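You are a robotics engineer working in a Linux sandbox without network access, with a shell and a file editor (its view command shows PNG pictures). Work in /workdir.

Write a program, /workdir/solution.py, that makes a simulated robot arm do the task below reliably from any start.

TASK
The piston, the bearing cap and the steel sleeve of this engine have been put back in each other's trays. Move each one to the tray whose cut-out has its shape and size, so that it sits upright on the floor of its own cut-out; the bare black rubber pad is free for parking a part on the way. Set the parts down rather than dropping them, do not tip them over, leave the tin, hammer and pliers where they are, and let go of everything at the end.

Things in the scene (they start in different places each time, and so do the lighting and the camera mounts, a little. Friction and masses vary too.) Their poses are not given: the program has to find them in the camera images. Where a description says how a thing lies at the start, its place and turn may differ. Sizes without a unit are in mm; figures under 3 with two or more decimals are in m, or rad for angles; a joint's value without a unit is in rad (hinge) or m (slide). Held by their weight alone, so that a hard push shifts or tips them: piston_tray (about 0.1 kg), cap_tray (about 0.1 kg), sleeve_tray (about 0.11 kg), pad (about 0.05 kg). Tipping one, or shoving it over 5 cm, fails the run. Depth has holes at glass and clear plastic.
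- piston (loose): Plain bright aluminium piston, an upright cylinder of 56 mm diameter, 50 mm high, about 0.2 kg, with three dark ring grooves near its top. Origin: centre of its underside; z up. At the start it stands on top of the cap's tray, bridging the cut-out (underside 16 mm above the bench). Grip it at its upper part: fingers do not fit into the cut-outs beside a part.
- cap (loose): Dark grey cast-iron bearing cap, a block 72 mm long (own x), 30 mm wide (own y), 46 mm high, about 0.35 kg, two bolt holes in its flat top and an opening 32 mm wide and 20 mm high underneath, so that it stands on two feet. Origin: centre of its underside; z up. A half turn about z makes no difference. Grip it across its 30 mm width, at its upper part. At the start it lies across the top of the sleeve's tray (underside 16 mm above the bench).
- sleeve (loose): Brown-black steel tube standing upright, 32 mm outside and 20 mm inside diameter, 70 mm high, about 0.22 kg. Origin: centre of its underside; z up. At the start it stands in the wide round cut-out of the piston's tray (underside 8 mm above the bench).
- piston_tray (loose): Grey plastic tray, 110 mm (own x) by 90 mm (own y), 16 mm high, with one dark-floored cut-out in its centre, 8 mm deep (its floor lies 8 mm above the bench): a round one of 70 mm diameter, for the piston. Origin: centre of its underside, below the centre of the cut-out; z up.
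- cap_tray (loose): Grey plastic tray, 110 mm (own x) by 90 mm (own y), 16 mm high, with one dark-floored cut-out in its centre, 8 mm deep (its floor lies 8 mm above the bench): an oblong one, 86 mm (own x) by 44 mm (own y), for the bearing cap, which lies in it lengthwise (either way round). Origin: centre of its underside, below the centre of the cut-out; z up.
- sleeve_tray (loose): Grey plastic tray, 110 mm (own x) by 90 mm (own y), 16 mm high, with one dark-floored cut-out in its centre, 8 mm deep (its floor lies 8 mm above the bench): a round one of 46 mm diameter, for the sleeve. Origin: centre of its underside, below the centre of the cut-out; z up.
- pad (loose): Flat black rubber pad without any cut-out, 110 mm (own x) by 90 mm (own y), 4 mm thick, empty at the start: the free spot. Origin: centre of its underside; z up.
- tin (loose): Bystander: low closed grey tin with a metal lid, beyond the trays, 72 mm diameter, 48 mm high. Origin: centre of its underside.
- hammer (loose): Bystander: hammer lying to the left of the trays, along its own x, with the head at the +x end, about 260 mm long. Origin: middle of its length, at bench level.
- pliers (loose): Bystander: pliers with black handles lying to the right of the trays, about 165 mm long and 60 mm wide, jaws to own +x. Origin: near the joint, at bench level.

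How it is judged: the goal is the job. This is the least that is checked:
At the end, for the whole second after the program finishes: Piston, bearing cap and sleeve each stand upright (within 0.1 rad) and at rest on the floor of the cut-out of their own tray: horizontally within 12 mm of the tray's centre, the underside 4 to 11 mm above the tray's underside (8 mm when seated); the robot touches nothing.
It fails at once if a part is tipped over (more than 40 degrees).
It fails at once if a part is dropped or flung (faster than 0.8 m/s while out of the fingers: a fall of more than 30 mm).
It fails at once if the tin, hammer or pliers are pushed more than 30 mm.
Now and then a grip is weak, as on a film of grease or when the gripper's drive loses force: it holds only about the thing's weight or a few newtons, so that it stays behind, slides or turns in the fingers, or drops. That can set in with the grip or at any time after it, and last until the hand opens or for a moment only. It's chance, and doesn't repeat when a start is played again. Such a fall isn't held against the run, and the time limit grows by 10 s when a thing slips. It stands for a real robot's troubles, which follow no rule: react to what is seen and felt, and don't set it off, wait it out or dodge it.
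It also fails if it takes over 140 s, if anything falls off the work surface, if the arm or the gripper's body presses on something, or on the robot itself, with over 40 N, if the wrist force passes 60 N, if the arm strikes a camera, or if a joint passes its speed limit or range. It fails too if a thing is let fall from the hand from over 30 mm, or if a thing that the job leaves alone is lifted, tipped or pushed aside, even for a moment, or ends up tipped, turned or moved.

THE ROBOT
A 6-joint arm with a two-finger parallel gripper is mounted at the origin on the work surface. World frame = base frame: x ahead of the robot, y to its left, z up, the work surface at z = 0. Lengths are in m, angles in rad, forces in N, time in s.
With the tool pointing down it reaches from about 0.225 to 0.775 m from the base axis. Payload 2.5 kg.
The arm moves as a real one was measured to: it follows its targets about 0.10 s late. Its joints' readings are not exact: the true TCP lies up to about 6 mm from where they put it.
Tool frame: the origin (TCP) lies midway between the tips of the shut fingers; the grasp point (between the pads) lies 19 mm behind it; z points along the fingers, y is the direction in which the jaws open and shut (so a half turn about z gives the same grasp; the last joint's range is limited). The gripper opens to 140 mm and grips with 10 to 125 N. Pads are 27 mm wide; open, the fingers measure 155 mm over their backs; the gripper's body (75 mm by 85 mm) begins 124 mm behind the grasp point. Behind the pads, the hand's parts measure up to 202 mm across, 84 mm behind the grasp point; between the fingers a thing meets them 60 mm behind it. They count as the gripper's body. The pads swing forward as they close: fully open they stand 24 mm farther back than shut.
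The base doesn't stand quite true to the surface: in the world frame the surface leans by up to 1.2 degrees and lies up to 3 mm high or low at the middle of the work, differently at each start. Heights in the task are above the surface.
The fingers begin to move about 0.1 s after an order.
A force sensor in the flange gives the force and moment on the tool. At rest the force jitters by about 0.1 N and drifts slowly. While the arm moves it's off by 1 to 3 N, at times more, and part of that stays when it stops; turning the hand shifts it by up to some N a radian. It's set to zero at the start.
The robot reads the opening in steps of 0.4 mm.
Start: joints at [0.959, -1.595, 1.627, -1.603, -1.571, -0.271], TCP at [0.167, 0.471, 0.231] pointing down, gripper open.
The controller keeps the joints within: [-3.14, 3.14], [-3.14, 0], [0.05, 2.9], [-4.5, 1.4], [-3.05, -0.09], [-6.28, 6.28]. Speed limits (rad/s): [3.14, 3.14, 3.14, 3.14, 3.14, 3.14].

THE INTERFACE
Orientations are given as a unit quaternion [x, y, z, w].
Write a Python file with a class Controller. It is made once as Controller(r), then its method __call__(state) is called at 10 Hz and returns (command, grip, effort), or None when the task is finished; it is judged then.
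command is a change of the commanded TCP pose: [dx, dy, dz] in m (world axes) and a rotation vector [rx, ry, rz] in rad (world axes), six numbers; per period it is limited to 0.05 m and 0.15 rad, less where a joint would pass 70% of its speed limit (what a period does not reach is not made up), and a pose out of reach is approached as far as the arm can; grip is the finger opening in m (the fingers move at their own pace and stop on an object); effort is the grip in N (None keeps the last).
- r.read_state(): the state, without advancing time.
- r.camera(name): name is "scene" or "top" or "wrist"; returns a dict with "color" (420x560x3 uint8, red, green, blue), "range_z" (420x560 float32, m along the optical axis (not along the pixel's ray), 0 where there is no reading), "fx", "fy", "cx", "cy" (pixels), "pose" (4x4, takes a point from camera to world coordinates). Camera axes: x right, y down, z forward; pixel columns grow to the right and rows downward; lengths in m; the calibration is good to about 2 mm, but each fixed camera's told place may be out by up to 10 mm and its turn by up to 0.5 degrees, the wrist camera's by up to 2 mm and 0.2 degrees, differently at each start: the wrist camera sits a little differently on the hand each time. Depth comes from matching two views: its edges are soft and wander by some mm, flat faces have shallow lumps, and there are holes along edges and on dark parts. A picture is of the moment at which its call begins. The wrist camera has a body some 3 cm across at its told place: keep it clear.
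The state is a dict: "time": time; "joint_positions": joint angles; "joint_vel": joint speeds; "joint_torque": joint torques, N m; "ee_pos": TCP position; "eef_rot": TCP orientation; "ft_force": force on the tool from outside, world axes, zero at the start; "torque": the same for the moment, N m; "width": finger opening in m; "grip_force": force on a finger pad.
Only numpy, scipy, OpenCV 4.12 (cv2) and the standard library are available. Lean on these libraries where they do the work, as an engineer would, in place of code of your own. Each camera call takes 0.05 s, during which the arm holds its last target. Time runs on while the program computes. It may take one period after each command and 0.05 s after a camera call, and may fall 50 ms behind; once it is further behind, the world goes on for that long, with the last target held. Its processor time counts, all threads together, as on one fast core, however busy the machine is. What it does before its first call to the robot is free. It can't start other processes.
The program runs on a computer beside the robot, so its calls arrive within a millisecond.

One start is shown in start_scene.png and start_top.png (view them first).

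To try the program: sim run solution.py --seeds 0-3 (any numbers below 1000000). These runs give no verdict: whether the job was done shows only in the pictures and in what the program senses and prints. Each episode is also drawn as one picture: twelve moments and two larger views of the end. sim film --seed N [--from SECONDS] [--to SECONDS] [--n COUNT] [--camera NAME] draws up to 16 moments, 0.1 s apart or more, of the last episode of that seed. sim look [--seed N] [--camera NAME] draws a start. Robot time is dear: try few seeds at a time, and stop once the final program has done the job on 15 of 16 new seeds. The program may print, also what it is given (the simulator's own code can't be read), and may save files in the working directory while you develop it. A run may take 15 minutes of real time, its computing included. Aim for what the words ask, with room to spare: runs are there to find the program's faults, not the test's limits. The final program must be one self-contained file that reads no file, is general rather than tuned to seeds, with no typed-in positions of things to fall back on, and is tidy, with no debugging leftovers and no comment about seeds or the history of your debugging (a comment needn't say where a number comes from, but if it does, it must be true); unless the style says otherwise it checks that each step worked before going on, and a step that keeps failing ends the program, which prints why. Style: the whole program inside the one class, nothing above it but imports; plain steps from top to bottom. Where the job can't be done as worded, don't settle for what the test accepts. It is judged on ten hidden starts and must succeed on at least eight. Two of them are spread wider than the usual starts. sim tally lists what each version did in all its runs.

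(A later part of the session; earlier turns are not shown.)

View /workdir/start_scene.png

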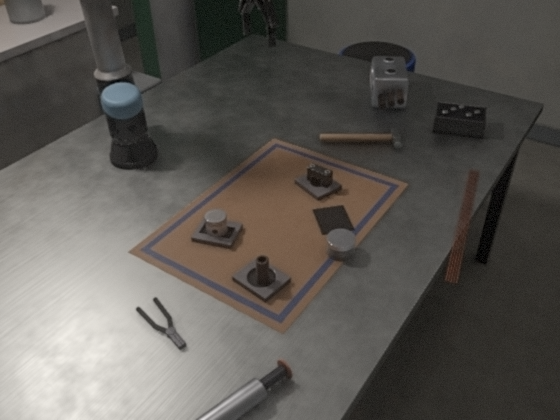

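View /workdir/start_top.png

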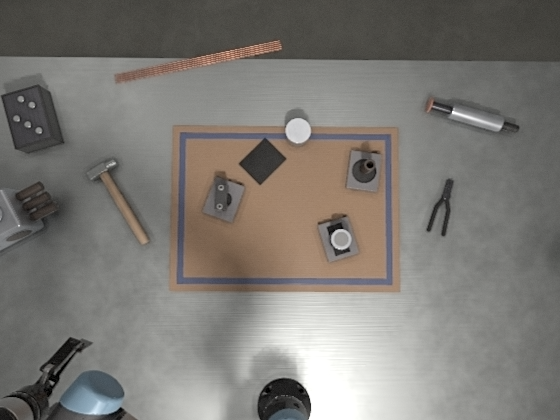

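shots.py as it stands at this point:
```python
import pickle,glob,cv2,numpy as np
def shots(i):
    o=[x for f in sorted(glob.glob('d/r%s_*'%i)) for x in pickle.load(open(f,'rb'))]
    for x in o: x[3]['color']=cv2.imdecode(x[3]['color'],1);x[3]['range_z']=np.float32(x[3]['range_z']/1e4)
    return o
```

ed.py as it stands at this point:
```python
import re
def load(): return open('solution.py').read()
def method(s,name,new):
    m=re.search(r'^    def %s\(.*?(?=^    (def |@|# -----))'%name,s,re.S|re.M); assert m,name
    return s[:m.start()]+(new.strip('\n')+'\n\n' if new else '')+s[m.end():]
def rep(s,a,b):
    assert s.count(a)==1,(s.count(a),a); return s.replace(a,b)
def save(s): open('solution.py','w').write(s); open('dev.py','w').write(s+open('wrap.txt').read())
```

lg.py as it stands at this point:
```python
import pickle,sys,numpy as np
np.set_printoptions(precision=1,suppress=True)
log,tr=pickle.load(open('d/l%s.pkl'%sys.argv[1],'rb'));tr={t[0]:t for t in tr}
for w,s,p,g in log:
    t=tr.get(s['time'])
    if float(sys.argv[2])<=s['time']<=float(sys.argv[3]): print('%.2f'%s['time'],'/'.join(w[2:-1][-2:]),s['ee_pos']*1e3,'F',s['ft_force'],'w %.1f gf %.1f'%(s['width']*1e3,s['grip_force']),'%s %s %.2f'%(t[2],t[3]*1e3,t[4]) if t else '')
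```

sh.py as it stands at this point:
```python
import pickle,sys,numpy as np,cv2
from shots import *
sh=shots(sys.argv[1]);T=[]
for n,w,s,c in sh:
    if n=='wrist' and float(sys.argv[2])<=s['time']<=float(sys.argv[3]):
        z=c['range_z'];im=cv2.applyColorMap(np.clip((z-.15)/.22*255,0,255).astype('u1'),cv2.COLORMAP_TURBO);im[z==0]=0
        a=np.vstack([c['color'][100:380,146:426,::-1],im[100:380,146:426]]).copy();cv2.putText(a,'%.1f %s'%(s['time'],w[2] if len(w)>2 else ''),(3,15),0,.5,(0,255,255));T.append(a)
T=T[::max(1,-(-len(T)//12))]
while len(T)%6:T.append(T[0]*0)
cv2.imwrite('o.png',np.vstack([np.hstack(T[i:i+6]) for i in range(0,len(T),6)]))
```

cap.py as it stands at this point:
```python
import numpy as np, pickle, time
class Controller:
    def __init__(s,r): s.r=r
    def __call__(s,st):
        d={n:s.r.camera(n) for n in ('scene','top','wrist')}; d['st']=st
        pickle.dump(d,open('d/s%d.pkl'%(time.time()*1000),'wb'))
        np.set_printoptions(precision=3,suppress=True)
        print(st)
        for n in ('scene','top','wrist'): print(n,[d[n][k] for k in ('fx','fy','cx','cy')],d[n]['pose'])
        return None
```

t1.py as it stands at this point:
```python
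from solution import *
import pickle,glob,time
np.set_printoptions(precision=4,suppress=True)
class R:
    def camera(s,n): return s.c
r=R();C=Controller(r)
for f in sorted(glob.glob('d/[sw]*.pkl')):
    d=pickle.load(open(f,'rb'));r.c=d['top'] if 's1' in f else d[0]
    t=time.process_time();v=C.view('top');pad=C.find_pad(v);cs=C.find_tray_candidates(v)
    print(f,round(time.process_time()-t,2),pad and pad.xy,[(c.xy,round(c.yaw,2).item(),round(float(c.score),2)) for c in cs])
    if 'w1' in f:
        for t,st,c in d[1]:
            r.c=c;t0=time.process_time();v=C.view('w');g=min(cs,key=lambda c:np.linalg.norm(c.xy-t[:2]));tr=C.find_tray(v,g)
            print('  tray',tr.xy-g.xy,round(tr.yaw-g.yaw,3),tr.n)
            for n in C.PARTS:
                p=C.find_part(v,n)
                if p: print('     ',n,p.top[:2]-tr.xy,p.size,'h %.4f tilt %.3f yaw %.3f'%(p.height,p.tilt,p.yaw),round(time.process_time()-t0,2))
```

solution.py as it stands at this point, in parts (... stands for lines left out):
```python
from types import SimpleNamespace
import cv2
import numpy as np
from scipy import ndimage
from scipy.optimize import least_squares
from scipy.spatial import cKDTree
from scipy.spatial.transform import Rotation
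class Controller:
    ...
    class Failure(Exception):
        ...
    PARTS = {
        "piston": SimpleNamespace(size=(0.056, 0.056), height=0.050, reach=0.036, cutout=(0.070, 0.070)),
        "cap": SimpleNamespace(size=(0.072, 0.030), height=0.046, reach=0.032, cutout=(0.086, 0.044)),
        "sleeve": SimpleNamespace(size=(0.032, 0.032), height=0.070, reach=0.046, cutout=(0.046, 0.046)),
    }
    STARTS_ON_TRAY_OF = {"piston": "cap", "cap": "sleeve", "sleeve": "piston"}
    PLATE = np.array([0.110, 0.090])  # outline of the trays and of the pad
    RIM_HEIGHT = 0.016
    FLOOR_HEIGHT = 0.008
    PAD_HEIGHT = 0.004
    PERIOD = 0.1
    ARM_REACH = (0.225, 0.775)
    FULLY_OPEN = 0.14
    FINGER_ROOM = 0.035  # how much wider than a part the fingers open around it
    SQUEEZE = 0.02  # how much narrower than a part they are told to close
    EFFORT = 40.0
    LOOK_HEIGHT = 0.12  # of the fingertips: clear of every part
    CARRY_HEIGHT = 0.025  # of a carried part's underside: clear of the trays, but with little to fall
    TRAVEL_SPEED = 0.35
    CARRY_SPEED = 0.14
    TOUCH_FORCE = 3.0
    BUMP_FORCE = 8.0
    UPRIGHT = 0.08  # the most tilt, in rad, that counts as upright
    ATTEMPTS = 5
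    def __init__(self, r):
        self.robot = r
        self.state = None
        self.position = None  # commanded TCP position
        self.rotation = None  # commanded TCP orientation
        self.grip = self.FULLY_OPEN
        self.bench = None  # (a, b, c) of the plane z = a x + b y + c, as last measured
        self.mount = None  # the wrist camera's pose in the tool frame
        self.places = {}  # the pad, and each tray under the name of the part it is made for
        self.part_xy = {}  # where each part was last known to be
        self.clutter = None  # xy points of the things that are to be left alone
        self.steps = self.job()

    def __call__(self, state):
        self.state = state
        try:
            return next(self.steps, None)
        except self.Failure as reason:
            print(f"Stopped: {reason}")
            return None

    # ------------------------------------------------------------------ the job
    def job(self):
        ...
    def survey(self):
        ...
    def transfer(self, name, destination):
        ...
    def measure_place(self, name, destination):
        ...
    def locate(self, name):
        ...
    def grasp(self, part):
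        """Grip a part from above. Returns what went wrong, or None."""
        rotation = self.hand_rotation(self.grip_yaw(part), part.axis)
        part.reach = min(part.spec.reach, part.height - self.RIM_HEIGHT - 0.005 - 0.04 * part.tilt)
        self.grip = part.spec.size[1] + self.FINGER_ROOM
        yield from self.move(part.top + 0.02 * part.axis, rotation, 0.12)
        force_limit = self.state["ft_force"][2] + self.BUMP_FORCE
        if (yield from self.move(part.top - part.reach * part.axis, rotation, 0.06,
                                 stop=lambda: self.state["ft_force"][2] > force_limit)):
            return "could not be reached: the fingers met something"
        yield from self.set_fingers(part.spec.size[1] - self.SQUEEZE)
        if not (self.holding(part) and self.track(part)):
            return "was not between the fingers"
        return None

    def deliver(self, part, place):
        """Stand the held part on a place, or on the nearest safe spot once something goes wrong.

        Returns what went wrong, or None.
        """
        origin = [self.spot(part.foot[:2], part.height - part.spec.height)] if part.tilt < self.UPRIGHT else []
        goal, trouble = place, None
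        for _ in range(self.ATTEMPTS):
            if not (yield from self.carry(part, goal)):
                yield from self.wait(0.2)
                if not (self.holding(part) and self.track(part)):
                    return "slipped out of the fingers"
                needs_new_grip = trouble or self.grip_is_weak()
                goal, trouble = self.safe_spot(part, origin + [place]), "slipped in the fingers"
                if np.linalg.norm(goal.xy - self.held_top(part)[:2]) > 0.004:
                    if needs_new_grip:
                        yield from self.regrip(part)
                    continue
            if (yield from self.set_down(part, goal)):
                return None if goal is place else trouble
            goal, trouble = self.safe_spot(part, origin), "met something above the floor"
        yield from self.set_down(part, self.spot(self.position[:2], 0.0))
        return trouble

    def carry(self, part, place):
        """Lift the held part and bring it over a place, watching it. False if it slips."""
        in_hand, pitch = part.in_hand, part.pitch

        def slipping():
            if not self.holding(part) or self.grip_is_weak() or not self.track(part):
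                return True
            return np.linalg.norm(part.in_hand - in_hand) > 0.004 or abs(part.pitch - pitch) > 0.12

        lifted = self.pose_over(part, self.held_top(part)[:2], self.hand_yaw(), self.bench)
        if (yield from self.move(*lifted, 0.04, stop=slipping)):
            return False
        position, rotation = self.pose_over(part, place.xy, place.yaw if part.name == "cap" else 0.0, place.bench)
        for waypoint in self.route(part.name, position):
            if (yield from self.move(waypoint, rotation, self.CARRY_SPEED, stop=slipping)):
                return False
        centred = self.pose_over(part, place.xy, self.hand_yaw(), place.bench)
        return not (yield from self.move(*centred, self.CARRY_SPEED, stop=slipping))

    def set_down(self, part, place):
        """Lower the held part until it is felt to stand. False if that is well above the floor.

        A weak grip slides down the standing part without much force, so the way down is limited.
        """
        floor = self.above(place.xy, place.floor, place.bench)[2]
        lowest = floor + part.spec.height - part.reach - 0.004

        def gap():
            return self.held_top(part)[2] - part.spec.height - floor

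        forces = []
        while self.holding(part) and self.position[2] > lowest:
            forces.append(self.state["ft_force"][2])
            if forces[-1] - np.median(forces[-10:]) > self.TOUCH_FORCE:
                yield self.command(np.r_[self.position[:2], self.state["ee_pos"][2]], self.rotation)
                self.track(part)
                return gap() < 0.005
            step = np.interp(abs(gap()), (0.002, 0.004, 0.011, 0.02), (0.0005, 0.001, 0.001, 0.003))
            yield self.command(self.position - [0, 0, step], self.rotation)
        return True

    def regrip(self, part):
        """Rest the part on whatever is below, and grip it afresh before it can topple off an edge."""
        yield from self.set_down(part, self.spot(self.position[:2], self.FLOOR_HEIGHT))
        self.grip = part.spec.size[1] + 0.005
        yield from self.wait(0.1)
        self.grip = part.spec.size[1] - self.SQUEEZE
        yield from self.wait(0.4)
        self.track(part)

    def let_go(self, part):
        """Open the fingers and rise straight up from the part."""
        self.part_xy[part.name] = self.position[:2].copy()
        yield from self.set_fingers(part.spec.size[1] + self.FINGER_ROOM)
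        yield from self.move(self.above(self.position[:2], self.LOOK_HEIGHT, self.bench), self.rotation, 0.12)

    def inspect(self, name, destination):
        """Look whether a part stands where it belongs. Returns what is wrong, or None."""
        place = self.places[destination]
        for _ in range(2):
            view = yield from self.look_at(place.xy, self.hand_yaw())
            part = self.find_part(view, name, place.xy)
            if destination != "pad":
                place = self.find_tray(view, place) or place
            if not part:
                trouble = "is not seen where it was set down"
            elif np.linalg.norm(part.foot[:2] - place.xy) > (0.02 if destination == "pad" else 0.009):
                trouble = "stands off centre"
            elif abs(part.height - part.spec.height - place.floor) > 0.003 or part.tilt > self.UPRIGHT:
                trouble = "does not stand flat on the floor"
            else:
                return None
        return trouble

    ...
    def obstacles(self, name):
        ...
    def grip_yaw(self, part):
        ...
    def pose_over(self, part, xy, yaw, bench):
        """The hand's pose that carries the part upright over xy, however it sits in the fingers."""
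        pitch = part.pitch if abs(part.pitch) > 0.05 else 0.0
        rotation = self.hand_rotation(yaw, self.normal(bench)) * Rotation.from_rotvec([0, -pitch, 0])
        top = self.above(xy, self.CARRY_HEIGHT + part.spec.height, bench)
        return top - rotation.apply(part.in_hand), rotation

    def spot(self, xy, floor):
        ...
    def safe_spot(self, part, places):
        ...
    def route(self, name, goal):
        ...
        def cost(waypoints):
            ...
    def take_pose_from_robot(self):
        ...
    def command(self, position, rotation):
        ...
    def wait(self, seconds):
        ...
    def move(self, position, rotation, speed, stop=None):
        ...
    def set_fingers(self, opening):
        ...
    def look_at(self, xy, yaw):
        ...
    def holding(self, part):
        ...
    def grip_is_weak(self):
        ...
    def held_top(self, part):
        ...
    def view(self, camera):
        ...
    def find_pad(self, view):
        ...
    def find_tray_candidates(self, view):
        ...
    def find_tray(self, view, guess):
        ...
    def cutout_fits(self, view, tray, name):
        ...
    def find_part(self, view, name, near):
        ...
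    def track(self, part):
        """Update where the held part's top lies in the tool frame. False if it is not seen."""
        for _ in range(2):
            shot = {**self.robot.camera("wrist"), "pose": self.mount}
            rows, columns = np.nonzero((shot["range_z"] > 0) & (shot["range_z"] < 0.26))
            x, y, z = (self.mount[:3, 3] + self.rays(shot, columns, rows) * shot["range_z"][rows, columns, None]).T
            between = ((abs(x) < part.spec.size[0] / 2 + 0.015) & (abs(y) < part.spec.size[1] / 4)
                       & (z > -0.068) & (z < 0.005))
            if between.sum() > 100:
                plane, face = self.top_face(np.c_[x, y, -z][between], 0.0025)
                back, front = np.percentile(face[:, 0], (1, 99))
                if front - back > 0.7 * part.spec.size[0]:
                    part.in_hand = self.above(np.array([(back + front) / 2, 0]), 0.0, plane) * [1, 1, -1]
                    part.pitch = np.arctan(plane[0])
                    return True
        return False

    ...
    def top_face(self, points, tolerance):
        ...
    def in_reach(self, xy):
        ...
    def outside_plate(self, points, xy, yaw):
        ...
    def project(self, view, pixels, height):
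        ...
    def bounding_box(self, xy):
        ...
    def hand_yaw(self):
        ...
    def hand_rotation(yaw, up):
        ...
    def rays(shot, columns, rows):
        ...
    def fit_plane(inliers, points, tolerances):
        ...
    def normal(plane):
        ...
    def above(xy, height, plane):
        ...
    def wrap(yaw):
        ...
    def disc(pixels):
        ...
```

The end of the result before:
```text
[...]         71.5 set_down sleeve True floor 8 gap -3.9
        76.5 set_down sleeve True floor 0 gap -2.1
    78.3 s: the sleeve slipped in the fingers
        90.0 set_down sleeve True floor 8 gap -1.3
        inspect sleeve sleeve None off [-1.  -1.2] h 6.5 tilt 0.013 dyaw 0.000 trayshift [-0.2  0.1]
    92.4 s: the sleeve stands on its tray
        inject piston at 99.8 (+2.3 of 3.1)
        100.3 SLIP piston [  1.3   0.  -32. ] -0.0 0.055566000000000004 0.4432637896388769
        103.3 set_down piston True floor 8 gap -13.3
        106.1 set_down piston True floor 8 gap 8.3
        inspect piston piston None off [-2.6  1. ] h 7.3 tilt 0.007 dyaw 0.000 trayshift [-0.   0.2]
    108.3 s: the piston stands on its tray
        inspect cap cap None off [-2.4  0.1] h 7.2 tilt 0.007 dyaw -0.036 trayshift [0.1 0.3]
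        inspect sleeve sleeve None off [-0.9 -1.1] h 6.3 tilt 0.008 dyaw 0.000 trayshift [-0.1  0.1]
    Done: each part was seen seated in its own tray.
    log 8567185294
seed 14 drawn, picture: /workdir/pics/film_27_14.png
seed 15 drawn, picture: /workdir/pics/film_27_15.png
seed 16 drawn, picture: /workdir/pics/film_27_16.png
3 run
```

```bash
cd /workdir; mv old/*84340* d/; cat > t2.py <<'E'
from solution import *
from shots import *
for i,ob in (('8434075113',2.1),('8434017420',-1.5),('8434054135',-.2),('8434082630',-1),('8567235712',-.8),('8567184813',3),('8567185294',-.3)):
    o=[]
    for n,w,s,c in shots(i):
        if 'look_at' not in w or s['width']<.139: continue
        T=np.eye(4);T[:3]=np.c_[Rotation.from_quat(s['eef_rot']).as_matrix(),s['ee_pos']];M=np.linalg.solve(T,c['pose']);c={**c,'pose':M}
        r,k=np.nonzero((c['range_z']>0)&(c['range_z']<.26));x,y,z=(M[:3,3]+Controller.rays(c,k,r)*c['range_z'][r,k,None]).T
        m=(abs(x)<.008)&(abs(z+.05)<.015)&(abs(abs(y)-.07)<.01)
        o.append((np.median(y[m&(y>0)])+np.median(y[m&(y<0)]))/2*1e3)
    print(ob,np.round(o[:6],1),m.sum())
E
python3 t2.py
```

```text
2.1 [-0.3 -0.4 -0.3 -0.2 -0.4 -0.3] 1467
-1.5 [1.8 1.6 1.6 1.7 1.7 1.6] 1498
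-0.2 [1.  0.9 1.  0.9 0.8 0.9] 1436
-1 [2.  2.  2.  2.  2.1 2. ] 1470
-0.8 [1.3 1.4 1.2 1.3 1.3 1.3] 1466
3 [-0.8 -0.9 -0.7 -0.8 -0.8 -0.8] 1555
-0.3 [0.9 0.8 0.8 0.8 0.7 0.9] 1457
```

```bash
cd /workdir; python3 - <<'E'
from ed import *
s=load()
s=method(s,'deliver','''
    def deliver(self, part, place):
        """Stand the held part on a place, or on the nearest safe spot if its grip is spoilt.

        Returns what went wrong, or None.
        """
        origin = [self.spot(part.foot[:2], part.height - part.spec.height)] if part.tilt < self.UPRIGHT else []
        goal, trouble = place, None
        for _ in range(self.ATTEMPTS):
            if not (yield from self.carry(part, goal)):
                yield from self.wait(0.2)
                if not (self.holding(part) and self.track(part)):
                    return "slipped out of the fingers"
                will_not_lift = trouble or self.grip_is_weak()
                goal, trouble = self.safe_spot(part, origin + [place]), "slipped in the fingers"
                if np.linalg.norm(goal.xy - self.held_top(part)[:2]) > 0.005:
                    if will_not_lift and (yield from self.regrip(part)):
                        print(f"{self.state['time']:.1f} s: the {part.name} {trouble} and was gripped afresh")
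                        goal = place
                    continue
            if (yield from self.set_down(part, goal)):
                return None if goal is place else trouble
            goal, trouble = self.safe_spot(part, origin), "met something above the floor"
        yield from self.set_down(part, self.spot(self.position[:2], 0.0))
        return trouble
''')
s=method(s,'set_down','''
    def set_down(self, part, place):
        """Lower the held part until it stands. False if that is well above the place's floor.

        It stands when it pushes back on the hand or, in a weak grip, slides up between the fingers.
        """
        floor = self.above(place.xy, place.floor, place.bench)[2]
        forces, sags = [], []
        while self.holding(part):
            self.track(part)
            forces.append(self.state["ft_force"][2])
            sags.append(part.in_hand[2])
            gap = self.held_top(part)[2] - part.spec.height - floor
            if forces[-1] - np.median(forces[-10:]) > self.TOUCH_FORCE or max(sags) - sags[-1] > 0.002 or gap < -0.005:
                yield self.command(np.r_[self.position[:2], self.state["ee_pos"][2]], self.rotation)
                return gap < 0.0045
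            step = np.interp(gap, (0.001, 0.003, 0.011, 0.02), (0.0006, 0.0012, 0.0012, 0.004))
            yield self.command(self.position - [0, 0, step], self.rotation)
        return True
''')
s=method(s,'regrip','''
    def regrip(self, part):
        """Rest the part on whatever is below, and grip it afresh before it can topple off an edge.

        Returns whether the new grip is deep and straight enough to go on with.
        """
        yield from self.set_down(part, self.spot(self.position[:2], 0.0))
        self.grip = part.spec.size[1] + 0.005
        yield from self.wait(0.1)
        self.grip = part.spec.size[1] - self.SQUEEZE
        yield from self.wait(0.4)
        return self.holding(part) and self.track(part) and part.in_hand[2] < -0.018 and abs(part.pitch) < 0.15
''')
s=rep(s,"part.reach = min(","reach = min(")
s=rep(s,"part.reach * part.axis","reach * part.axis")
s=rep(s,"        self.places = {}","        self.aim_error = np.zeros(3)  # how far off the parts are seen to land, in the tool frame\n        self.places = {}")
s=rep(s,"""                    part.in_hand = self.above(np.array([(back + front) / 2, 0]), 0.0, plane) * [1, 1, -1]
""","""                    centre = self.above(np.array([(back + front) / 2, 0]), 0.0, plane)
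                    part.in_hand = centre * [1, 1, -1] + self.aim_error
""")
s=rep(s,"""            else:
                return None
        return trouble""","""            else:
                miss = self.rotation.inv().apply(np.r_[part.foot[:2] - place.xy, 0])
                if np.linalg.norm(miss) < 0.006:
                    self.aim_error = np.clip(self.aim_error + 0.6 * miss, -0.003, 0.003)
                return None
        return trouble""")
s=rep(s,'''Look whether a part stands where it belongs. Returns what is wrong, or None."""''','''Look whether a part stands where it belongs. Returns what is wrong, or None.

        A small miss comes mostly from the camera's mounting, and corrects the aim from then on.
        """''')
save(s)
E
cat dev.py inj.txt > inj.py; rm -rf old/* d/[rl]*; sim run inj.py --seeds 17-19
```

```text
seed 17: ran (94.09 s, 0.54 s of it while the program computed)
  peaks (forces smoothed over 0.04 s; joint_speed as a share of its limit): {'wrist_N': 8.7, 'joint_speed': 0.3}
  printed:
        inject piston at 16.1 (+5.5 of 5.8)
        16.6 SLIP piston [ -0.3   0.  -35.9] -0.0 0.055566000000000004 0.0
        17.7 set_down piston True floor 0 gap -3.5
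    19.2 s: the piston slipped in the fingers
        28.7 set_down piston True floor 4 gap -0.2
        inspect piston pad None off [-1.4  1. ] h 3.6 tilt 0.009 dyaw 0.000 trayshift 
    31.0 s: the piston stands on the pad
        inject cap at 38.0 (+1.2 of 4.2)
        38.5 SLIP cap [  0.3  -0.6 -32.2] -0.0 0.029484000000000003 14.07340183854103
        41.0 set_down cap True floor 0 gap -0.0
    41.5 s: the cap slipped in the fingers and was gripped afresh
        47.4 set_down cap True floor 8 gap -0.1
        inspect cap cap None off [ 0.6 -0.3] h 7.5 tilt 0.008 dyaw 0.026 trayshift [-0.2  0.1]
    49.7 s: the cap stands on its tray
        inject sleeve at 56.6 (+1.8 of 3.6)
        57.0 SLIP sleeve [ -0.5  -0.3 -46.1] 0.0 0.031374 1.4406290114857256
        58.0 set_down sleeve False floor 0 gap 12.7
    58.5 s: the sleeve slipped in the fingers and was gripped afresh
        64.0 set_down sleeve True floor 8 gap -1.1
        inspect sleeve sleeve None off [0.9 0.6] h 6.5 tilt 0.009 dyaw 0.000 trayshift [ 0.1 -0.2]
    66.3 s: the sleeve stands on its tray
        inject piston at 73.5 (+2.0 of 4.5)
        74.0 SLIP piston [  0.5  -0.8 -32.4] -0.0 0.055566000000000004 0.4839767888188362
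        75.2 set_down piston True floor 0 gap -0.2
    76.7 s: the piston slipped in the fingers
        87.9 set_down piston True floor 8 gap -0.3
        inspect piston piston None off [-0.7  0.2] h 7.5 tilt 0.004 dyaw 0.000 trayshift [-0.1  0.3]
    90.1 s: the piston stands on its tray
        inspect cap cap None off [-0.5  0. ] h 7.4 tilt 0.003 dyaw 0.012 trayshift [-0.3  0.1]
        inspect sleeve sleeve None off [0.6 0.8] h 6.4 tilt 0.007 dyaw 0.000 trayshift [ 0.1 -0.1]
    Done: each part was seen seated in its own tray.
    log 4665686182
seed 18: ran (98.03 s, 0.48 s of it while the program computed)
  peaks (forces smoothed over 0.04 s; joint_speed as a share of its limit): {'wrist_N': 33.66, 'joint_speed': 0.35}
  printed:
        inject piston at 12.7 (+1.1 of 6.9)
        13.1 SLIP piston [  0.6   0.  -35.9] 0.0 0.055566000000000004 0.5039626241432416
        13.8 set_down piston False floor 0 gap 14.1
    14.3 s: the piston slipped in the fingers and was gripped afresh
        22.3 set_down piston True floor 4 gap 2.5
        inspect piston pad None off [ 0.6 -4.6] h 3.6 tilt 0.001 dyaw 0.000 trayshift 
    24.6 s: the piston stands on the pad
        inject cap at 31.8 (+1.4 of 3.1)
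        32.3 SLIP cap [  1.3   2.7 -32.3] -0.0 0.029484000000000003 14.391894489526749
        33.1 set_down cap False floor 0 gap 15.5
    33.6 s: the cap slipped in the fingers and was gripped afresh
        38.0 set_down cap True floor 8 gap -0.1
        inspect cap cap None off [-1.2  2.7] h 7.4 tilt 0.005 dyaw 0.016 trayshift [0.2 0.2]
    40.3 s: the cap stands on its tray
        inject sleeve at 47.5 (+1.9 of 4.8)
        47.9 SLIP sleeve [ -0.7   1.2 -46.3] 0.01 0.031374 6.713843992911279
        50.6 set_down sleeve True floor 0 gap -0.6
    52.2 s: the sleeve slipped in the fingers
        64.2 set_down sleeve True floor 8 gap -0.9
        inspect sleeve sleeve None off [2.1 1.4] h 6.6 tilt 0.004 dyaw 0.000 trayshift [ 0.1 -0.4]
    66.4 s: the sleeve stands on its tray
        inject piston at 72.9 (+1.2 of 4.0)
        73.3 SLIP piston [  0.9   0.2 -32.5] -0.0 0.055566000000000004 0.18543904647231102
        74.2 set_down piston True floor 0 gap 3.2
        78.5 set_down piston True floor 4 gap 0.4
    80.1 s: the piston slipped in the fingers
        91.6 set_down piston True floor 8 gap 0.1
        inspect piston piston None off [-0.9 -0.8] h 7.7 tilt 0.005 dyaw 0.000 trayshift [ 0.1 -0.1]
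    93.9 s: the piston stands on its tray
        inspect cap cap None off [-1.   2.8] h 7.4 tilt 0.002 dyaw -0.002 trayshift [-0.1  0.3]
        inspect sleeve sleeve None off [1.7 1.2] h 6.7 tilt 0.014 dyaw 0.000 trayshift [ 0.1 -0. ]
    Done: each part was seen seated in its own tray.
    log 4665680441
seed 19: ran (86.02 s, 0.42 s of it while the program computed)
  peaks (forces smoothed over 0.04 s; joint_speed as a share of its limit): {'wrist_N': 14.33, 'joint_speed': 0.34}
  printed:
        inject piston at 14.7 (+4.4 of 4.4)
        15.5 set_down piston True floor 4 gap -0.2
        inspect piston pad None off [-0.5  1.4] h 3.6 tilt 0.003 dyaw 0.000 trayshift 
    17.7 s: the piston stands on the pad
        inject cap at 23.7 (+1.0 of 3.4)
        23.3 SLIP cap [  0.4  -0.8 -27.6] -0.0 0.029106000000000003 21.830566227436066
        24.3 set_down cap True floor 16 gap 0.5
    25.8 s: the cap slipped in the fingers
        35.9 set_down cap True floor 8 gap 0.3
        inspect cap cap None off [0.4 1.3] h 7.5 tilt 0.010 dyaw -0.008 trayshift [-0.3 -0.3]
    38.2 s: the cap stands on its tray
        inject sleeve at 45.6 (+1.7 of 6.2)
        53.0 set_down sleeve True floor 8 gap -0.4
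        inspect sleeve sleeve None off [ 0.4 -0.5] h 7.1 tilt 0.008 dyaw 0.000 trayshift [-0.   0.1]
    55.1 s: the sleeve stands on its tray
        inject piston at 61.8 (+1.0 of 3.7)
        62.2 SLIP piston [  1.2  -1.5 -32.7] -0.0 0.055566000000000004 0.0
        63.1 set_down piston True floor 0 gap 3.4
        67.2 set_down piston True floor 4 gap 0.5
    68.8 s: the piston slipped in the fingers
        79.9 set_down piston True floor 8 gap 0.5
        inspect piston piston None off [-0.6 -0.4] h 7.8 tilt 0.006 dyaw 0.000 trayshift [-0.6 -0.1]
    82.2 s: the piston stands on its tray
        inspect cap cap None off [-0.   0.7] h 7.6 tilt 0.008 dyaw 0.008 trayshift [-0.1 -0.2]
        inspect sleeve sleeve None off [ 0.5 -0.1] h 6.9 tilt 0.005 dyaw 0.000 trayshift [-0.1  0.2]
    Done: each part was seen seated in its own tray.
    log 4665680479
seed 17 drawn, picture: /workdir/pics/film_30_17.png
seed 18 drawn, picture: /workdir/pics/film_30_18.png
seed 19 drawn, picture: /workdir/pics/film_30_19.png
3 run
```

```bash
cd /workdir; python3 lg.py 4665680441 12.6 15.2;  python3 lg.py 4665680441 21.4 22.8; python3 - <<'E'
import pickle,numpy as np
log,_=pickle.load(open('d/l4665680441.pkl','rb'))
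print([(round(s['time'],1),s['ft_force'].round()) for w,s,p,g in log if s['ft_force'][2]>14])
E
python3 lg.py 4665680441 72.8 75.8; sim film --seed 18 --from 72.8 --to 76 --n 12 --camera wrist
```

```text
12.73 carry/move [ 553.2 -188.2   37. ] F [ 2.8 -0.2 -1.6] w 53.3 gf 40.1 True [  0.8   0.  -35.9] 0.00
12.88 carry/move [ 555.2 -174.3   37.1] F [ 4.1 -1.1 -2. ] w 53.3 gf 40.1 True [  0.6   0.  -35.9] 0.00
13.03 carry/move [ 557.3 -160.6   37.3] F [ 2.7 -0.3 -1. ] w 55.6 gf 0.6 
13.13 deliver/wait [ 558.1 -154.2   37.3] F [3.1 4.2 0.1] w 55.6 gf 0.5 
13.23 deliver/wait [ 557.5 -159.2   37.3] F [3.6 1.1 0.4] w 55.6 gf 0.3 
13.33 set_down/set_down [ 557.3 -160.4   37.3] F [3.  2.4 0.4] w 55.6 gf 0.4 True [  0.7   0.  -26.6] -0.00
13.53 set_down/set_down [ 557.4 -160.5   36.8] F [3.1 3.2 3.8] w 55.6 gf 1.8 True [  0.7   0.  -27. ] -0.00
13.68 set_down/set_down [ 558.1 -160.5   35.3] F [ 1.1  6.7 18.2] w 55.6 gf 8.5 True [ -0.   0. -28.] -0.00
13.83 regrip/wait [ 558.5 -160.5   34.9] F [ 3.7  5.3 13. ] w 55.6 gf 11.1 
13.93 regrip/wait [ 557.6 -160.6   35.4] F [3.6 1.9 0.1] w 55.6 gf 9.6 
14.03 regrip/wait [ 557.3 -160.6   35.3] F [3.4 1.8 0.1] w 60.9 gf 0.1 
14.13 regrip/wait [ 557.6 -160.7   35.8] F [2.1 2.2 6.1] w 54.4 gf 38.7 
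14.23 regrip/wait [ 557.6 -160.7   35.8] F [2.2 2.1 6.3] w 54.4 gf 38.7 
14.33 carry/move [ 557.6 -160.7   35.8] F [2.2 2.4 6.1] w 54.4 gf 38.7 True [  0.4   0.  -27.1] 0.01
14.48 carry/move [ 557.5 -160.7   36. ] F [3.6 1.2 0.4] w 54.4 gf 39.1 True [  0.3   0.  -27. ] 0.01
14.63 carry/move [ 557.2 -160.5   37. ] F [ 2.8  2.2 -1.9] w 54.4 gf 39.2 True [  0.1   0.  -27. ] 0.01
14.78 carry/move [ 557.2 -160.5   39.8] F [ 2.8  1.5 -2.6] w 54.4 gf 39.2 True [  0.2   0.  -27. ] 0.00
14.93 carry/move [ 557.4 -160.5   43.3] F [ 3.1  1.7 -2.4] w 54.4 gf 39.2 True [  0.   0. -27.] 0.01
15.08 carry/move [ 557.5 -160.6   45.5] F [ 3.1  1.4 -1.8] w 54.4 gf 39.2 True [ -0.1   0.  -27. ] 0.01
21.43 set_down/set_down [621.8 292.7  35.9] F [ 3.3  1.  -1. ] w 54.4 gf 39.3 True [  0.1   0.  -26.9] 0.01
21.58 set_down/set_down [621.8 292.7  34.7] F [ 3.4  1.5 -1. ] w 54.4 gf 39.3 True [  0.4   0.  -26.9] 0.01
21.73 set_down/set_down [621.8 292.7  33.5] F [ 3.5  1.5 -1.1] w 54.4 gf 39.3 True [  0.2   0.  -27. ] 0.01
21.88 set_down/set_down [621.8 292.7  32.3] F [ 3.3  1.5 -0.9] w 54.4 gf 39.3 True [  0.2   0.  -27. ] 0.01
22.03 set_down/set_down [621.8 292.7  31.1] F [ 3.   1.4 -1.4] w 54.4 gf 39.3 True [  0.2   0.  -26.9] 0.01
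22.18 set_down/set_down [622.  292.7  30.2] F [3.1 0.6 3.7] w 54.4 gf 39.5 True [  0.1   0.  -27. ] -0.00
22.33 set_fingers/wait [622.3 292.7  30.1] F [2.6 0.3 4.7] w 54.4 gf 39.4 
22.43 set_fingers/wait [622.1 292.7  30.3] F [3.  1.1 1.4] w 54.4 gf 39.3 
22.53 set_fingers/wait [621.9 292.6  30.1] F [ 3.4  1.7 -0.1] w 60.5 gf 0.2 
22.63 set_fingers/wait [621.9 292.7  30.2] F [3.1 1.7 0.2] w 66.5 gf 0.0 
22.73 set_fingers/wait [621.9 292.7  30.2] F [3.2 1.4 0.1] w 72.6 gf 0.0 
[(13.7, array([ 1.,  7., 18.])), (33.0, array([-3.,  5., 24.]))]
72.93 carry/move [621.6 287.8  42.9] F [ 3.4  1.8 -1.9] w 53.3 gf 40.1 True [  1.    0.2 -32.5] 0.00
73.08 carry/move [616.7 284.8  42.9] F [ 3.5  2.5 -1.9] w 53.3 gf 40.1 True [  0.9   0.2 -32.5] -0.00
73.23 carry/move [608.1 279.4  43. ] F [5.  3.3 0.6] w 55.6 gf 0.6 
73.33 deliver/wait [602.6 276.4  43. ] F [ 1.3  0.7 -0.4] w 55.6 gf 0.2 
73.43 deliver/wait [607.1 278.6  43.2] F [3.1 1.  1. ] w 55.6 gf 0.5 
73.53 set_down/set_down [608.  279.1  43.1] F [1.7 0.3 1.6] w 55.6 gf 0.9 True [  1.4   0.2 -11.2] -0.00
73.73 set_down/set_down [608.2 279.2  42.9] F [2.4 0.1 2.1] w 55.6 gf 0.9 True [  1.2   0.2 -11.4] -0.00
73.88 set_down/set_down [608.3 279.1  41.8] F [ 2.3 -0.2  2.5] w 55.6 gf 0.9 True [  1.2   0.2 -12.5] -0.00
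74.03 set_down/set_down [608.3 279.1  40.6] F [ 2.7 -0.4  2.4] w 55.6 gf 0.9 True [  1.    0.2 -13.7] -0.00
74.18 regrip/wait [608.2 279.1  39.9] F [3.2 0.6 0.3] w 55.6 gf 0.5 
74.28 regrip/wait [608.1 279.3  40.5] F [ 3.   1.1 -0.4] w 55.6 gf 0.2 
74.38 regrip/wait [608.1 279.4  40.7] F [ 2.9  1.4 -0.1] w 60.9 gf 0.0 
74.48 regrip/wait [608.5 279.3  41.1] F [3.1 0.5 3.8] w 52.2 gf 40.5 
74.58 regrip/wait [608.5 279.3  41.1] F [3.1 0.7 4.2] w 52.2 gf 40.6 
74.68 carry/move [608.5 279.2  41.1] F [3.  0.6 4.1] w 52.2 gf 40.6 True [  1.4   0.2 -13.1] -0.00
74.83 carry/move [608.3 279.2  41.3] F [ 3.1  1.6 -1.6] w 52.2 gf 40.1 True [  1.4   0.2 -13.1] -0.00
74.98 carry/move [608.  279.3  42.6] F [ 3.1  2.2 -2.3] w 52.2 gf 40.1 True [  1.3   0.2 -13.1] -0.00
75.13 carry/move [608.  279.3  45.7] F [ 3.4  1.6 -3. ] w 52.2 gf 40.1 True [  1.3   0.2 -13.1] -0.00
75.28 carry/move [608.1 279.3  50. ] F [ 3.   2.  -2.9] w 52.2 gf 40.1 True [  1.4   0.2 -13.1] -0.00
75.43 carry/move [608.2 279.2  54.4] F [ 3.4  1.4 -2.5] w 52.2 gf 40.1 True [  1.5   0.2 -13.1] -0.00
75.58 carry/move [608.3 279.2  58.4] F [ 3.   1.2 -2.7] w 52.2 gf 40.1 True [  1.2   0.2 -13.1] -0.00
75.73 carry/move [608.4 279.2  61. ] F [ 3.1  1.6 -2. ] w 52.2 gf 40.1 True [  1.3   0.2 -13.1] -0.00
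picture: /workdir/pics/part_0_18.png
```

```bash
cd /workdir; cat > t3.py <<'E'
from solution import *
from shots import *
import sys
class R:
    def camera(s,n): return s.c
r=R()
class C(Controller):
    def top_face(s,*a):
        o=super().top_face(*a); s.pl=o[0]; return o
K=C(r);K.aim_error*=0
for i in sys.argv[1:]:
  tr={t[0]:t[1] for t in pickle.load(open('d/l%s.pkl'%i,'rb'))[1]};G=[]
  for n,w,s,c in shots(i):
    if 'look_at' in w:
        T=np.eye(4);T[:3]=np.c_[Rotation.from_quat(s['eef_rot']).as_matrix(),s['ee_pos']];K.mount=np.linalg.solve(T,c['pose'])
    if 'track' in w and s['grip_force']>30:
        r.c=c;p=SimpleNamespace(spec=K.PARTS[tr[s['time']]])
        if K.track(p):
            if not G or s['time']-G[-1][-1][0]>.8:G.append([])
            G[-1].append((s['time'],K.pl[0],K.pl[1],s['width']*1e3))
  for g in G:
    g=np.array(g);print(i,tr[g[0,0]],round(g[0,0],1),len(g),np.median(g[:,1:],0).round(3),g[:,1:3].std(0).round(3))
E
python3 t3.py 4665680441 4665686182; python3 sh.py 4665680441 12.5 14.9
```

View /workdir/o.png

```text
4665680441 piston 11.5 10 [-1.0000e-03 -3.0000e-03  5.3298e+01] [0.001 0.002]
4665680441 piston 14.3 54 [7.0000e-03 1.1800e-01 5.4432e+01] [0.001 0.002]
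4665680441 cap 30.4 12 [-3.0000e-03  1.0000e-02  2.8728e+01] [0.001 0.002]
4665680441 cap 33.6 30 [-1.0000e-03  8.0000e-03  2.8728e+01] [0.001 0.003]
4665680441 sleeve 45.6 15 [ 6.000e-03 -1.500e-02  3.024e+01] [0.003 0.008]
4665680441 sleeve 57.4 46 [ 4.000e-03 -1.000e-02  3.024e+01] [0.005 0.01 ]
4665680441 piston 71.7 10 [-1.0000e-03 -4.0000e-03  5.3298e+01] [0.001 0.001]
4665680441 piston 74.7 26 [-3.0000e-03 -7.0000e-03  5.2164e+01] [0.001 0.002]
4665680441 piston 85.3 43 [-1.0000e-03 -3.0000e-03  5.3298e+01] [0.001 0.001]
4665686182 piston 10.6 39 [-1.0000e-03 -3.0000e-03  5.3298e+01] [0.001 0.002]
4665686182 piston 23.5 35 [-1.000e-03 -5.000e-03  5.292e+01] [0.001 0.002]
4665686182 cap 36.7 11 [-1.0000e-03  2.0000e-03  2.8728e+01] [0.001 0.003]
4665686182 cap 41.5 40 [-1.0000e-03 -0.0000e+00  2.8728e+01] [0.001 0.003]
4665686182 sleeve 54.8 14 [ 6.0000e-03 -6.0000e-03  2.9862e+01] [0.002 0.009]
4665686182 sleeve 58.5 37 [ 1.2000e-02 -1.1000e-02  2.9862e+01] [0.004 0.007]
4665686182 piston 71.5 16 [-1.0000e-03 -4.0000e-03  5.3298e+01] [0.001 0.001]
4665686182 piston 81.6 43 [-1.000e-03 -5.000e-03  5.292e+01] [0.001 0.002]
```

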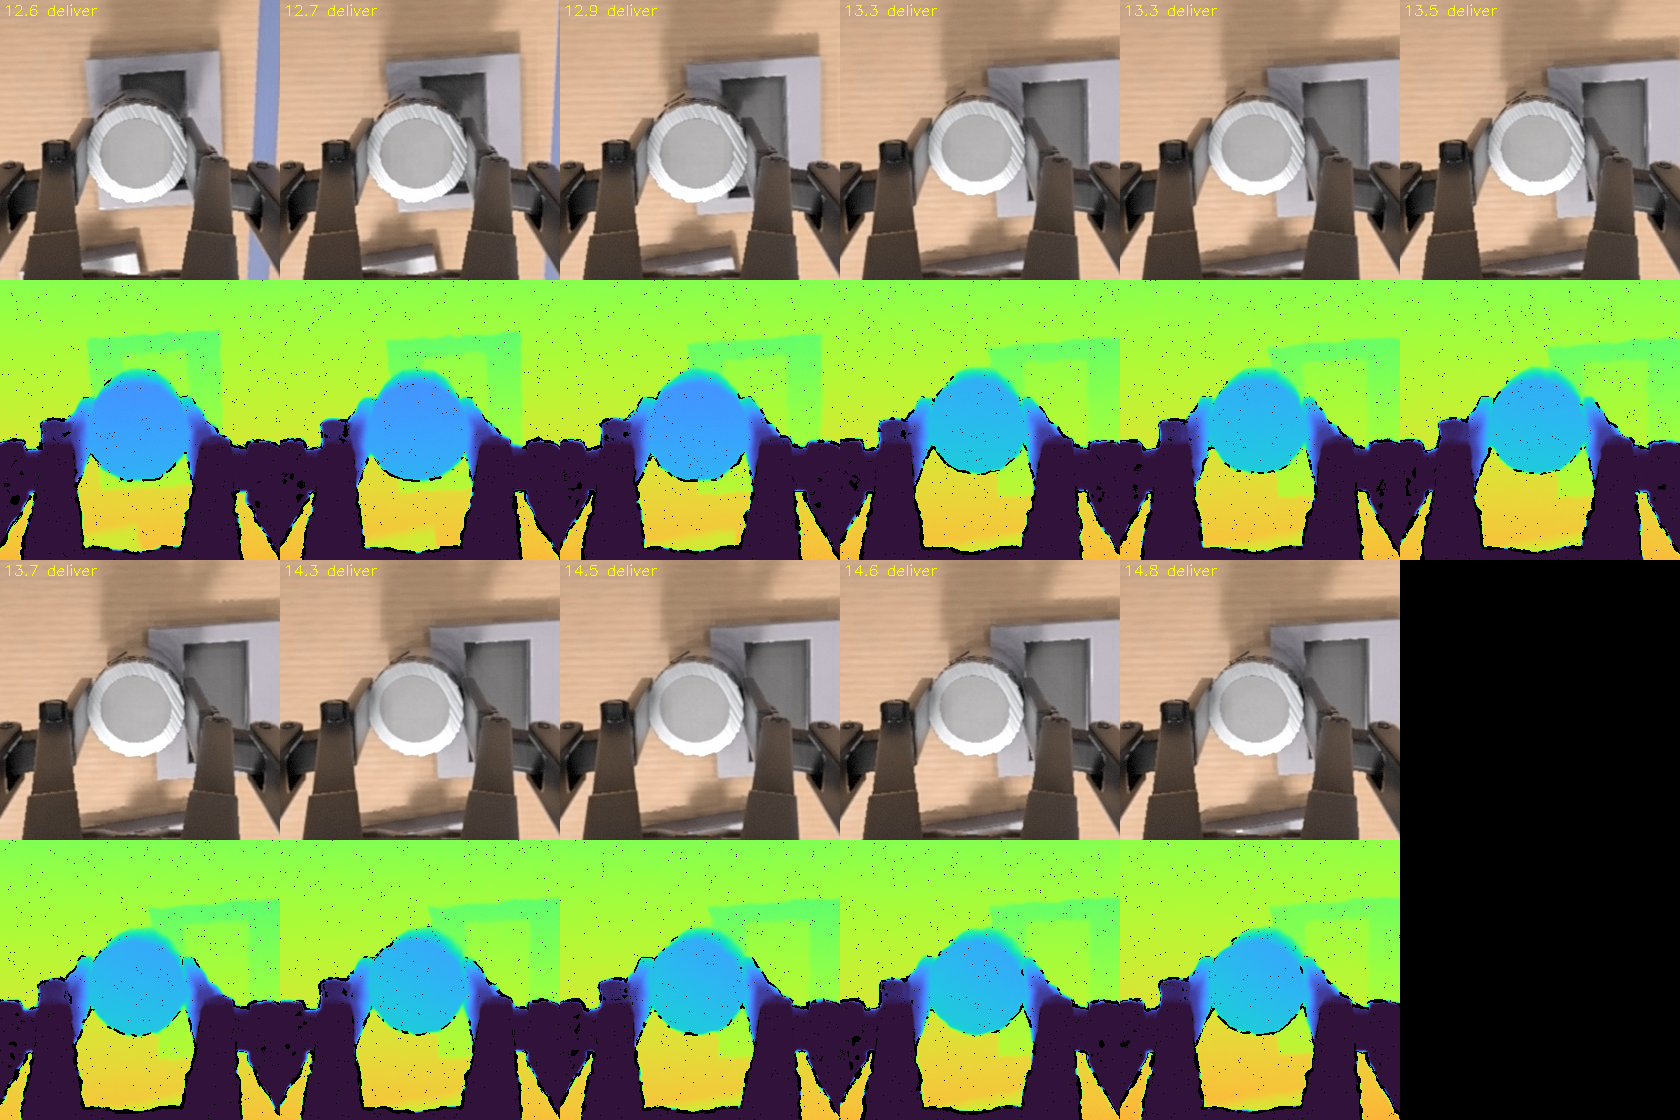

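```bash
cd /workdir; python3 - <<'E'
from ed import *
s=load()
s=rep(s,"in_hand, pitch = part.in_hand, part.pitch","in_hand, lean = part.in_hand, part.lean")
s=rep(s,"abs(part.pitch - pitch) > 0.12","np.linalg.norm(part.lean - lean) > 0.1")
s=rep(s,"""        return self.holding(part) and self.track(part) and part.in_hand[2] < -0.018 and abs(part.pitch) < 0.15""",
"""        if not (self.holding(part) and self.track(part)):
            return False
        return part.in_hand[2] < -0.018 and np.linalg.norm(part.lean) < self.UPRIGHT""")
s=rep(s,"pitch = part.pitch if abs(part.pitch) > 0.05 else 0.0","lean = part.lean if np.linalg.norm(part.lean) > 0.05 else np.zeros(3)")
s=rep(s,"from_rotvec([0, -pitch, 0])","from_rotvec(-lean)")
s=rep(s,"part.pitch = np.arctan(plane[0])","part.lean = np.arctan([-plane[1], plane[0], 0.0])")
s=rep(s,"Update where the held part's top lies in the tool frame. False if it is not seen.","Update the held part's top (in_hand) and lean, in the tool frame. False if it is not seen.")
s=rep(s,"        forces, sags = [], []","        forces, sags = [self.state[\"ft_force\"][2]], []")
s=rep(s,"""            step = np.interp(gap, (0.001, 0.003, 0.011, 0.02), (0.0006, 0.0012, 0.0012, 0.004))""",
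"""            step = np.interp(gap, (0.001, 0.003, rim + 0.004, rim + 0.012), (0.0006, 0.0011, 0.0011, 0.004))""")
s=rep(s,"        forces, sags =","        rim = self.RIM_HEIGHT - place.floor if place.floor < self.RIM_HEIGHT else 0.0\n        forces, sags =")
s=s.replace("self.RIM_HEIGHT - place.floor if place.floor < self.RIM_HEIGHT else 0.0","max(self.RIM_HEIGHT - place.floor, 0.0)")
s=rep(s,"""                if np.linalg.norm(miss) < 0.006:
                    self.aim_error = np.clip(self.aim_error + 0.6 * miss, -0.003, 0.003)""","""                self.aim_error += np.clip(miss / 2, -0.0012, 0.0012)""")
s=rep(s,"""            if forces[-1] - np.median(forces[-10:]) > self.TOUCH_FORCE or max(sags) - sags[-1] > 0.002 or gap < -0.005:""",
"""            stands = forces[-1] - np.median(forces[-10:]) > self.TOUCH_FORCE or max(sags) - sags[-1] > 0.002
            if stands or gap < -0.005:""")
w=open('wrap.txt').read().replace("round(p.pitch,2)","p.lean.round(2)");open('wrap.txt','w').write(w.replace("getattr(p,'pitch',0)","np.linalg.norm(getattr(p,'lean',0))").replace("o,p.in_hand,","o,getattr(p,'in_hand',np.zeros(3)),"))
save(s)
E
sed -n 60,300p solution.py; rm d/s1* d/w1* d/[rl]*; sed -i '/print/d' cap.py; sim run cap.py --seeds 100-123 | tail -1; OMP_NUM_THREADS=1 python3 t1.py | sed 's/array//g'
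```

```text
        self.clutter = None  # xy points of the things that are to be left alone
        self.steps = self.job()

    def __call__(self, state):
        self.state = state
        try:
            return next(self.steps, None)
        except self.Failure as reason:
            print(f"Stopped: {reason}")
            return None

    # ------------------------------------------------------------------ the job

    def job(self):
        self.take_pose_from_robot()
        yield from self.survey()
        yield from self.transfer("piston", "pad")
        yield from self.transfer("cap", "cap")
        yield from self.transfer("sleeve", "sleeve")
        yield from self.transfer("piston", "piston")
        for name in ("cap", "sleeve"):
            if (yield from self.inspect(name, name)):
                yield from self.transfer(name, name)
        print("Done: each part was seen seated in its own tray.")

    def survey(self):
        """Find the pad and the trays, and tell the trays apart by the parts on them."""
        for _ in range(self.ATTEMPTS):
            overview = self.view("top")
            pad = self.find_pad(overview)
            candidates = self.find_tray_candidates(overview)
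            if pad and len(candidates) >= 3:
                break
            yield from self.wait(0.2)
        else:
            raise self.Failure("the top camera does not show the pad and three trays")
        self.bench = overview.bench

        candidates[:3] = sorted(candidates[:3], key=lambda c: np.linalg.norm(c.xy - self.position[:2]))
        camera_errors = []
        for candidate in candidates * 2:
            if any(np.linalg.norm(candidate.xy - tray.xy) < 0.05 for tray in self.places.values()):
                continue
            view = yield from self.look_at(candidate.xy, 0.0)
            tray = self.find_tray(view, candidate)
            for name, owner in self.STARTS_ON_TRAY_OF.items():
                part = self.find_part(view, name, candidate.xy)
                if tray and part and np.linalg.norm(part.top[:2] - tray.xy) < 0.045:
                    self.places[owner] = tray
                    self.part_xy[name] = part.top[:2]
                    camera_errors.append(candidate.xy - tray.xy)
            if len(self.places) == 3:
                break
        else:
            raise self.Failure(f"only these parts were found on trays: {list(self.part_xy)}")

        camera_error = np.mean(camera_errors, axis=0)
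        pad.xy = pad.xy - camera_error
        self.places["pad"] = pad
        raised = ndimage.binary_opening((overview.height > 0.012) & (overview.height < 0.15))
        points = overview.points[raised][::3, :2] - camera_error
        off_places = np.min([self.outside_plate(points, p.xy, p.yaw) for p in self.places.values()], axis=0)
        self.clutter = points[off_places > 0.015]

    def transfer(self, name, destination):
        """Move a part to a place; whatever goes wrong, look for the part and begin again."""
        label = "the pad" if destination == "pad" else "its tray"
        for _ in range(self.ATTEMPTS):
            place = yield from self.measure_place(name, destination)
            part = yield from self.locate(name)
            trouble = yield from self.grasp(part)
            if not trouble:
                trouble = yield from self.deliver(part, place)
            yield from self.let_go(part)
            if not trouble:
                trouble = yield from self.inspect(name, destination)
            if not trouble:
                print(f"{self.state['time']:.1f} s: the {name} stands on {label}")
                return
            print(f"{self.state['time']:.1f} s: the {name} {trouble}")
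        raise self.Failure(f"the {name} did not get to {label} in {self.ATTEMPTS} attempts: it {trouble}")

    def measure_place(self, name, destination):
        """Measure the destination, with the hand turned as it will be for setting down."""
        known = self.places[destination]
        for _ in range(self.ATTEMPTS):
            view = yield from self.look_at(known.xy, known.yaw if name == "cap" else 0.0)
            place = self.find_pad(view) if destination == "pad" else self.find_tray(view, known)
            occupied = np.linalg.norm(self.part_xy[name] - known.xy) < 0.11
            if occupied:
                place = place or known
            if place and (occupied or destination == "pad" or self.cutout_fits(view, place, name)):
                self.places[destination] = place
                return place
        raise self.Failure(f"no free place of the right shape is seen where the {name} should go")

    def locate(self, name):
        """Find a part around its last known place, and measure it from straight above."""
        yaw = self.hand_yaw() if name == "cap" else 0.0
        for offset in ((0, 0), (-0.06, 0), (0, 0.1), (0, -0.1), (0.06, 0)):
            xy = self.part_xy[name] + offset
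            part = self.find_part((yield from self.look_at(xy, yaw)), name, xy)
            if part and (np.linalg.norm(part.top[:2] - xy) > 0.025 or abs(part.yaw - yaw) > 0.4):
                part = self.find_part((yield from self.look_at(part.top[:2], part.yaw)), name, part.top[:2])
            if part:
                self.part_xy[name] = part.top[:2]
                return part
        raise self.Failure(f"the {name} is not seen standing anywhere near where it last was")

    def grasp(self, part):
        """Grip a part from above. Returns what went wrong, or None."""
        rotation = self.hand_rotation(self.grip_yaw(part), part.axis)
        reach = min(part.spec.reach, part.height - self.RIM_HEIGHT - 0.005 - 0.04 * part.tilt)
        self.grip = part.spec.size[1] + self.FINGER_ROOM
        yield from self.move(part.top + 0.02 * part.axis, rotation, 0.12)
        force_limit = self.state["ft_force"][2] + self.BUMP_FORCE
        if (yield from self.move(part.top - reach * part.axis, rotation, 0.06,
                                 stop=lambda: self.state["ft_force"][2] > force_limit)):
            return "could not be reached: the fingers met something"
        yield from self.set_fingers(part.spec.size[1] - self.SQUEEZE)
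        if not (self.holding(part) and self.track(part)):
            return "was not between the fingers"
        return None

    def deliver(self, part, place):
        """Stand the held part on a place, or on the nearest safe spot if its grip is spoilt.

        Returns what went wrong, or None.
        """
        origin = [self.spot(part.foot[:2], part.height - part.spec.height)] if part.tilt < self.UPRIGHT else []
        goal, trouble = place, None
        for _ in range(self.ATTEMPTS):
            if not (yield from self.carry(part, goal)):
                yield from self.wait(0.2)
                if not (self.holding(part) and self.track(part)):
                    return "slipped out of the fingers"
                will_not_lift = trouble or self.grip_is_weak()
                goal, trouble = self.safe_spot(part, origin + [place]), "slipped in the fingers"
                if np.linalg.norm(goal.xy - self.held_top(part)[:2]) > 0.005:
                    if will_not_lift and (yield from self.regrip(part)):
                        print(f"{self.state['time']:.1f} s: the {part.name} {trouble} and was gripped afresh")
                        goal = place
                    continue
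            if (yield from self.set_down(part, goal)):
                return None if goal is place else trouble
            goal, trouble = self.safe_spot(part, origin), "met something above the floor"
        yield from self.set_down(part, self.spot(self.position[:2], 0.0))
        return trouble

    def carry(self, part, place):
        """Lift the held part and bring it over a place, watching it. False if it slips."""
        in_hand, lean = part.in_hand, part.lean

        def slipping():
            if not self.holding(part) or self.grip_is_weak() or not self.track(part):
                return True
            return np.linalg.norm(part.in_hand - in_hand) > 0.004 or np.linalg.norm(part.lean - lean) > 0.1

        lifted = self.pose_over(part, self.held_top(part)[:2], self.hand_yaw(), self.bench)
        if (yield from self.move(*lifted, 0.04, stop=slipping)):
            return False
        position, rotation = self.pose_over(part, place.xy, place.yaw if part.name == "cap" else 0.0, place.bench)
        for waypoint in self.route(part.name, position):
            if (yield from self.move(waypoint, rotation, self.CARRY_SPEED, stop=slipping)):
                return False
        centred = self.pose_over(part, place.xy, self.hand_yaw(), place.bench)
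        return not (yield from self.move(*centred, self.CARRY_SPEED, stop=slipping))

    def set_down(self, part, place):
        """Lower the held part until it stands. False if that is well above the place's floor.

        It stands when it pushes back on the hand or, in a weak grip, slides up between the fingers.
        """
        floor = self.above(place.xy, place.floor, place.bench)[2]
        rim = max(self.RIM_HEIGHT - place.floor, 0.0)
        forces, sags = [self.state["ft_force"][2]], []
        while self.holding(part):
            self.track(part)
            forces.append(self.state["ft_force"][2])
            sags.append(part.in_hand[2])
            gap = self.held_top(part)[2] - part.spec.height - floor
            stands = forces[-1] - np.median(forces[-10:]) > self.TOUCH_FORCE or max(sags) - sags[-1] > 0.002
            if stands or gap < -0.005:
                yield self.command(np.r_[self.position[:2], self.state["ee_pos"][2]], self.rotation)
                return gap < 0.0045
            step = np.interp(gap, (0.001, 0.003, rim + 0.004, rim + 0.012), (0.0006, 0.0011, 0.0011, 0.004))
            yield self.command(self.position - [0, 0, step], self.rotation)
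        return True

    def regrip(self, part):
        """Rest the part on whatever is below, and grip it afresh before it can topple off an edge.

        Returns whether the new grip is deep and straight enough to go on with.
        """
        yield from self.set_down(part, self.spot(self.position[:2], 0.0))
        self.grip = part.spec.size[1] + 0.005
        yield from self.wait(0.1)
        self.grip = part.spec.size[1] - self.SQUEEZE
        yield from self.wait(0.4)
        if not (self.holding(part) and self.track(part)):
            return False
        return part.in_hand[2] < -0.018 and np.linalg.norm(part.lean) < self.UPRIGHT

    def let_go(self, part):
        """Open the fingers and rise straight up from the part."""
        self.part_xy[part.name] = self.position[:2].copy()
        yield from self.set_fingers(part.spec.size[1] + self.FINGER_ROOM)
        yield from self.move(self.above(self.position[:2], self.LOOK_HEIGHT, self.bench), self.rotation, 0.12)

    def inspect(self, name, destination):
        """Look whether a part stands where it belongs. Returns what is wrong, or None.

        A small miss comes mostly from the camera's mounting, and corrects the aim from then on.
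        """
        place = self.places[destination]
        for _ in range(2):
            view = yield from self.look_at(place.xy, self.hand_yaw())
            part = self.find_part(view, name, place.xy)
            if destination != "pad":
                place = self.find_tray(view, place) or place
            if not part:
                trouble = "is not seen where it was set down"
            elif np.linalg.norm(part.foot[:2] - place.xy) > (0.02 if destination == "pad" else 0.009):
                trouble = "stands off centre"
            elif abs(part.height - part.spec.height - place.floor) > 0.003 or part.tilt > self.UPRIGHT:
                trouble = "does not stand flat on the floor"
            else:
                miss = self.rotation.inv().apply(np.r_[part.foot[:2] - place.xy, 0])
                self.aim_error += np.clip(miss / 2, -0.0012, 0.0012)
                return None
        return trouble

    # ------------------------------------------------------------------ planning

    def obstacles(self, name):
        """Points on the outlines of everything but the trays, the pad and the named part."""
        angles = np.linspace(0, 2 * np.pi, 16, endpoint=False)
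        circle = np.c_[np.cos(angles), np.sin(angles)]
        others = [xy + circle * self.PARTS[n].size[0] / 2 for n, xy in self.part_xy.items() if n != name]
        return cKDTree(np.vstack([self.clutter, *others]))

24 run
Traceback (most recent call last):
  File "/workdir/t1.py", line 10, in <module>
    print(f,round(time.process_time()-t,2),pad and pad.xy,[(c.xy,round(c.yaw,2).item(),round(float(c.score),2)) for c in cs])
                                                                                                   ^^^^^^^
AttributeError: 'types.SimpleNamespace' object has no attribute 'score'
```

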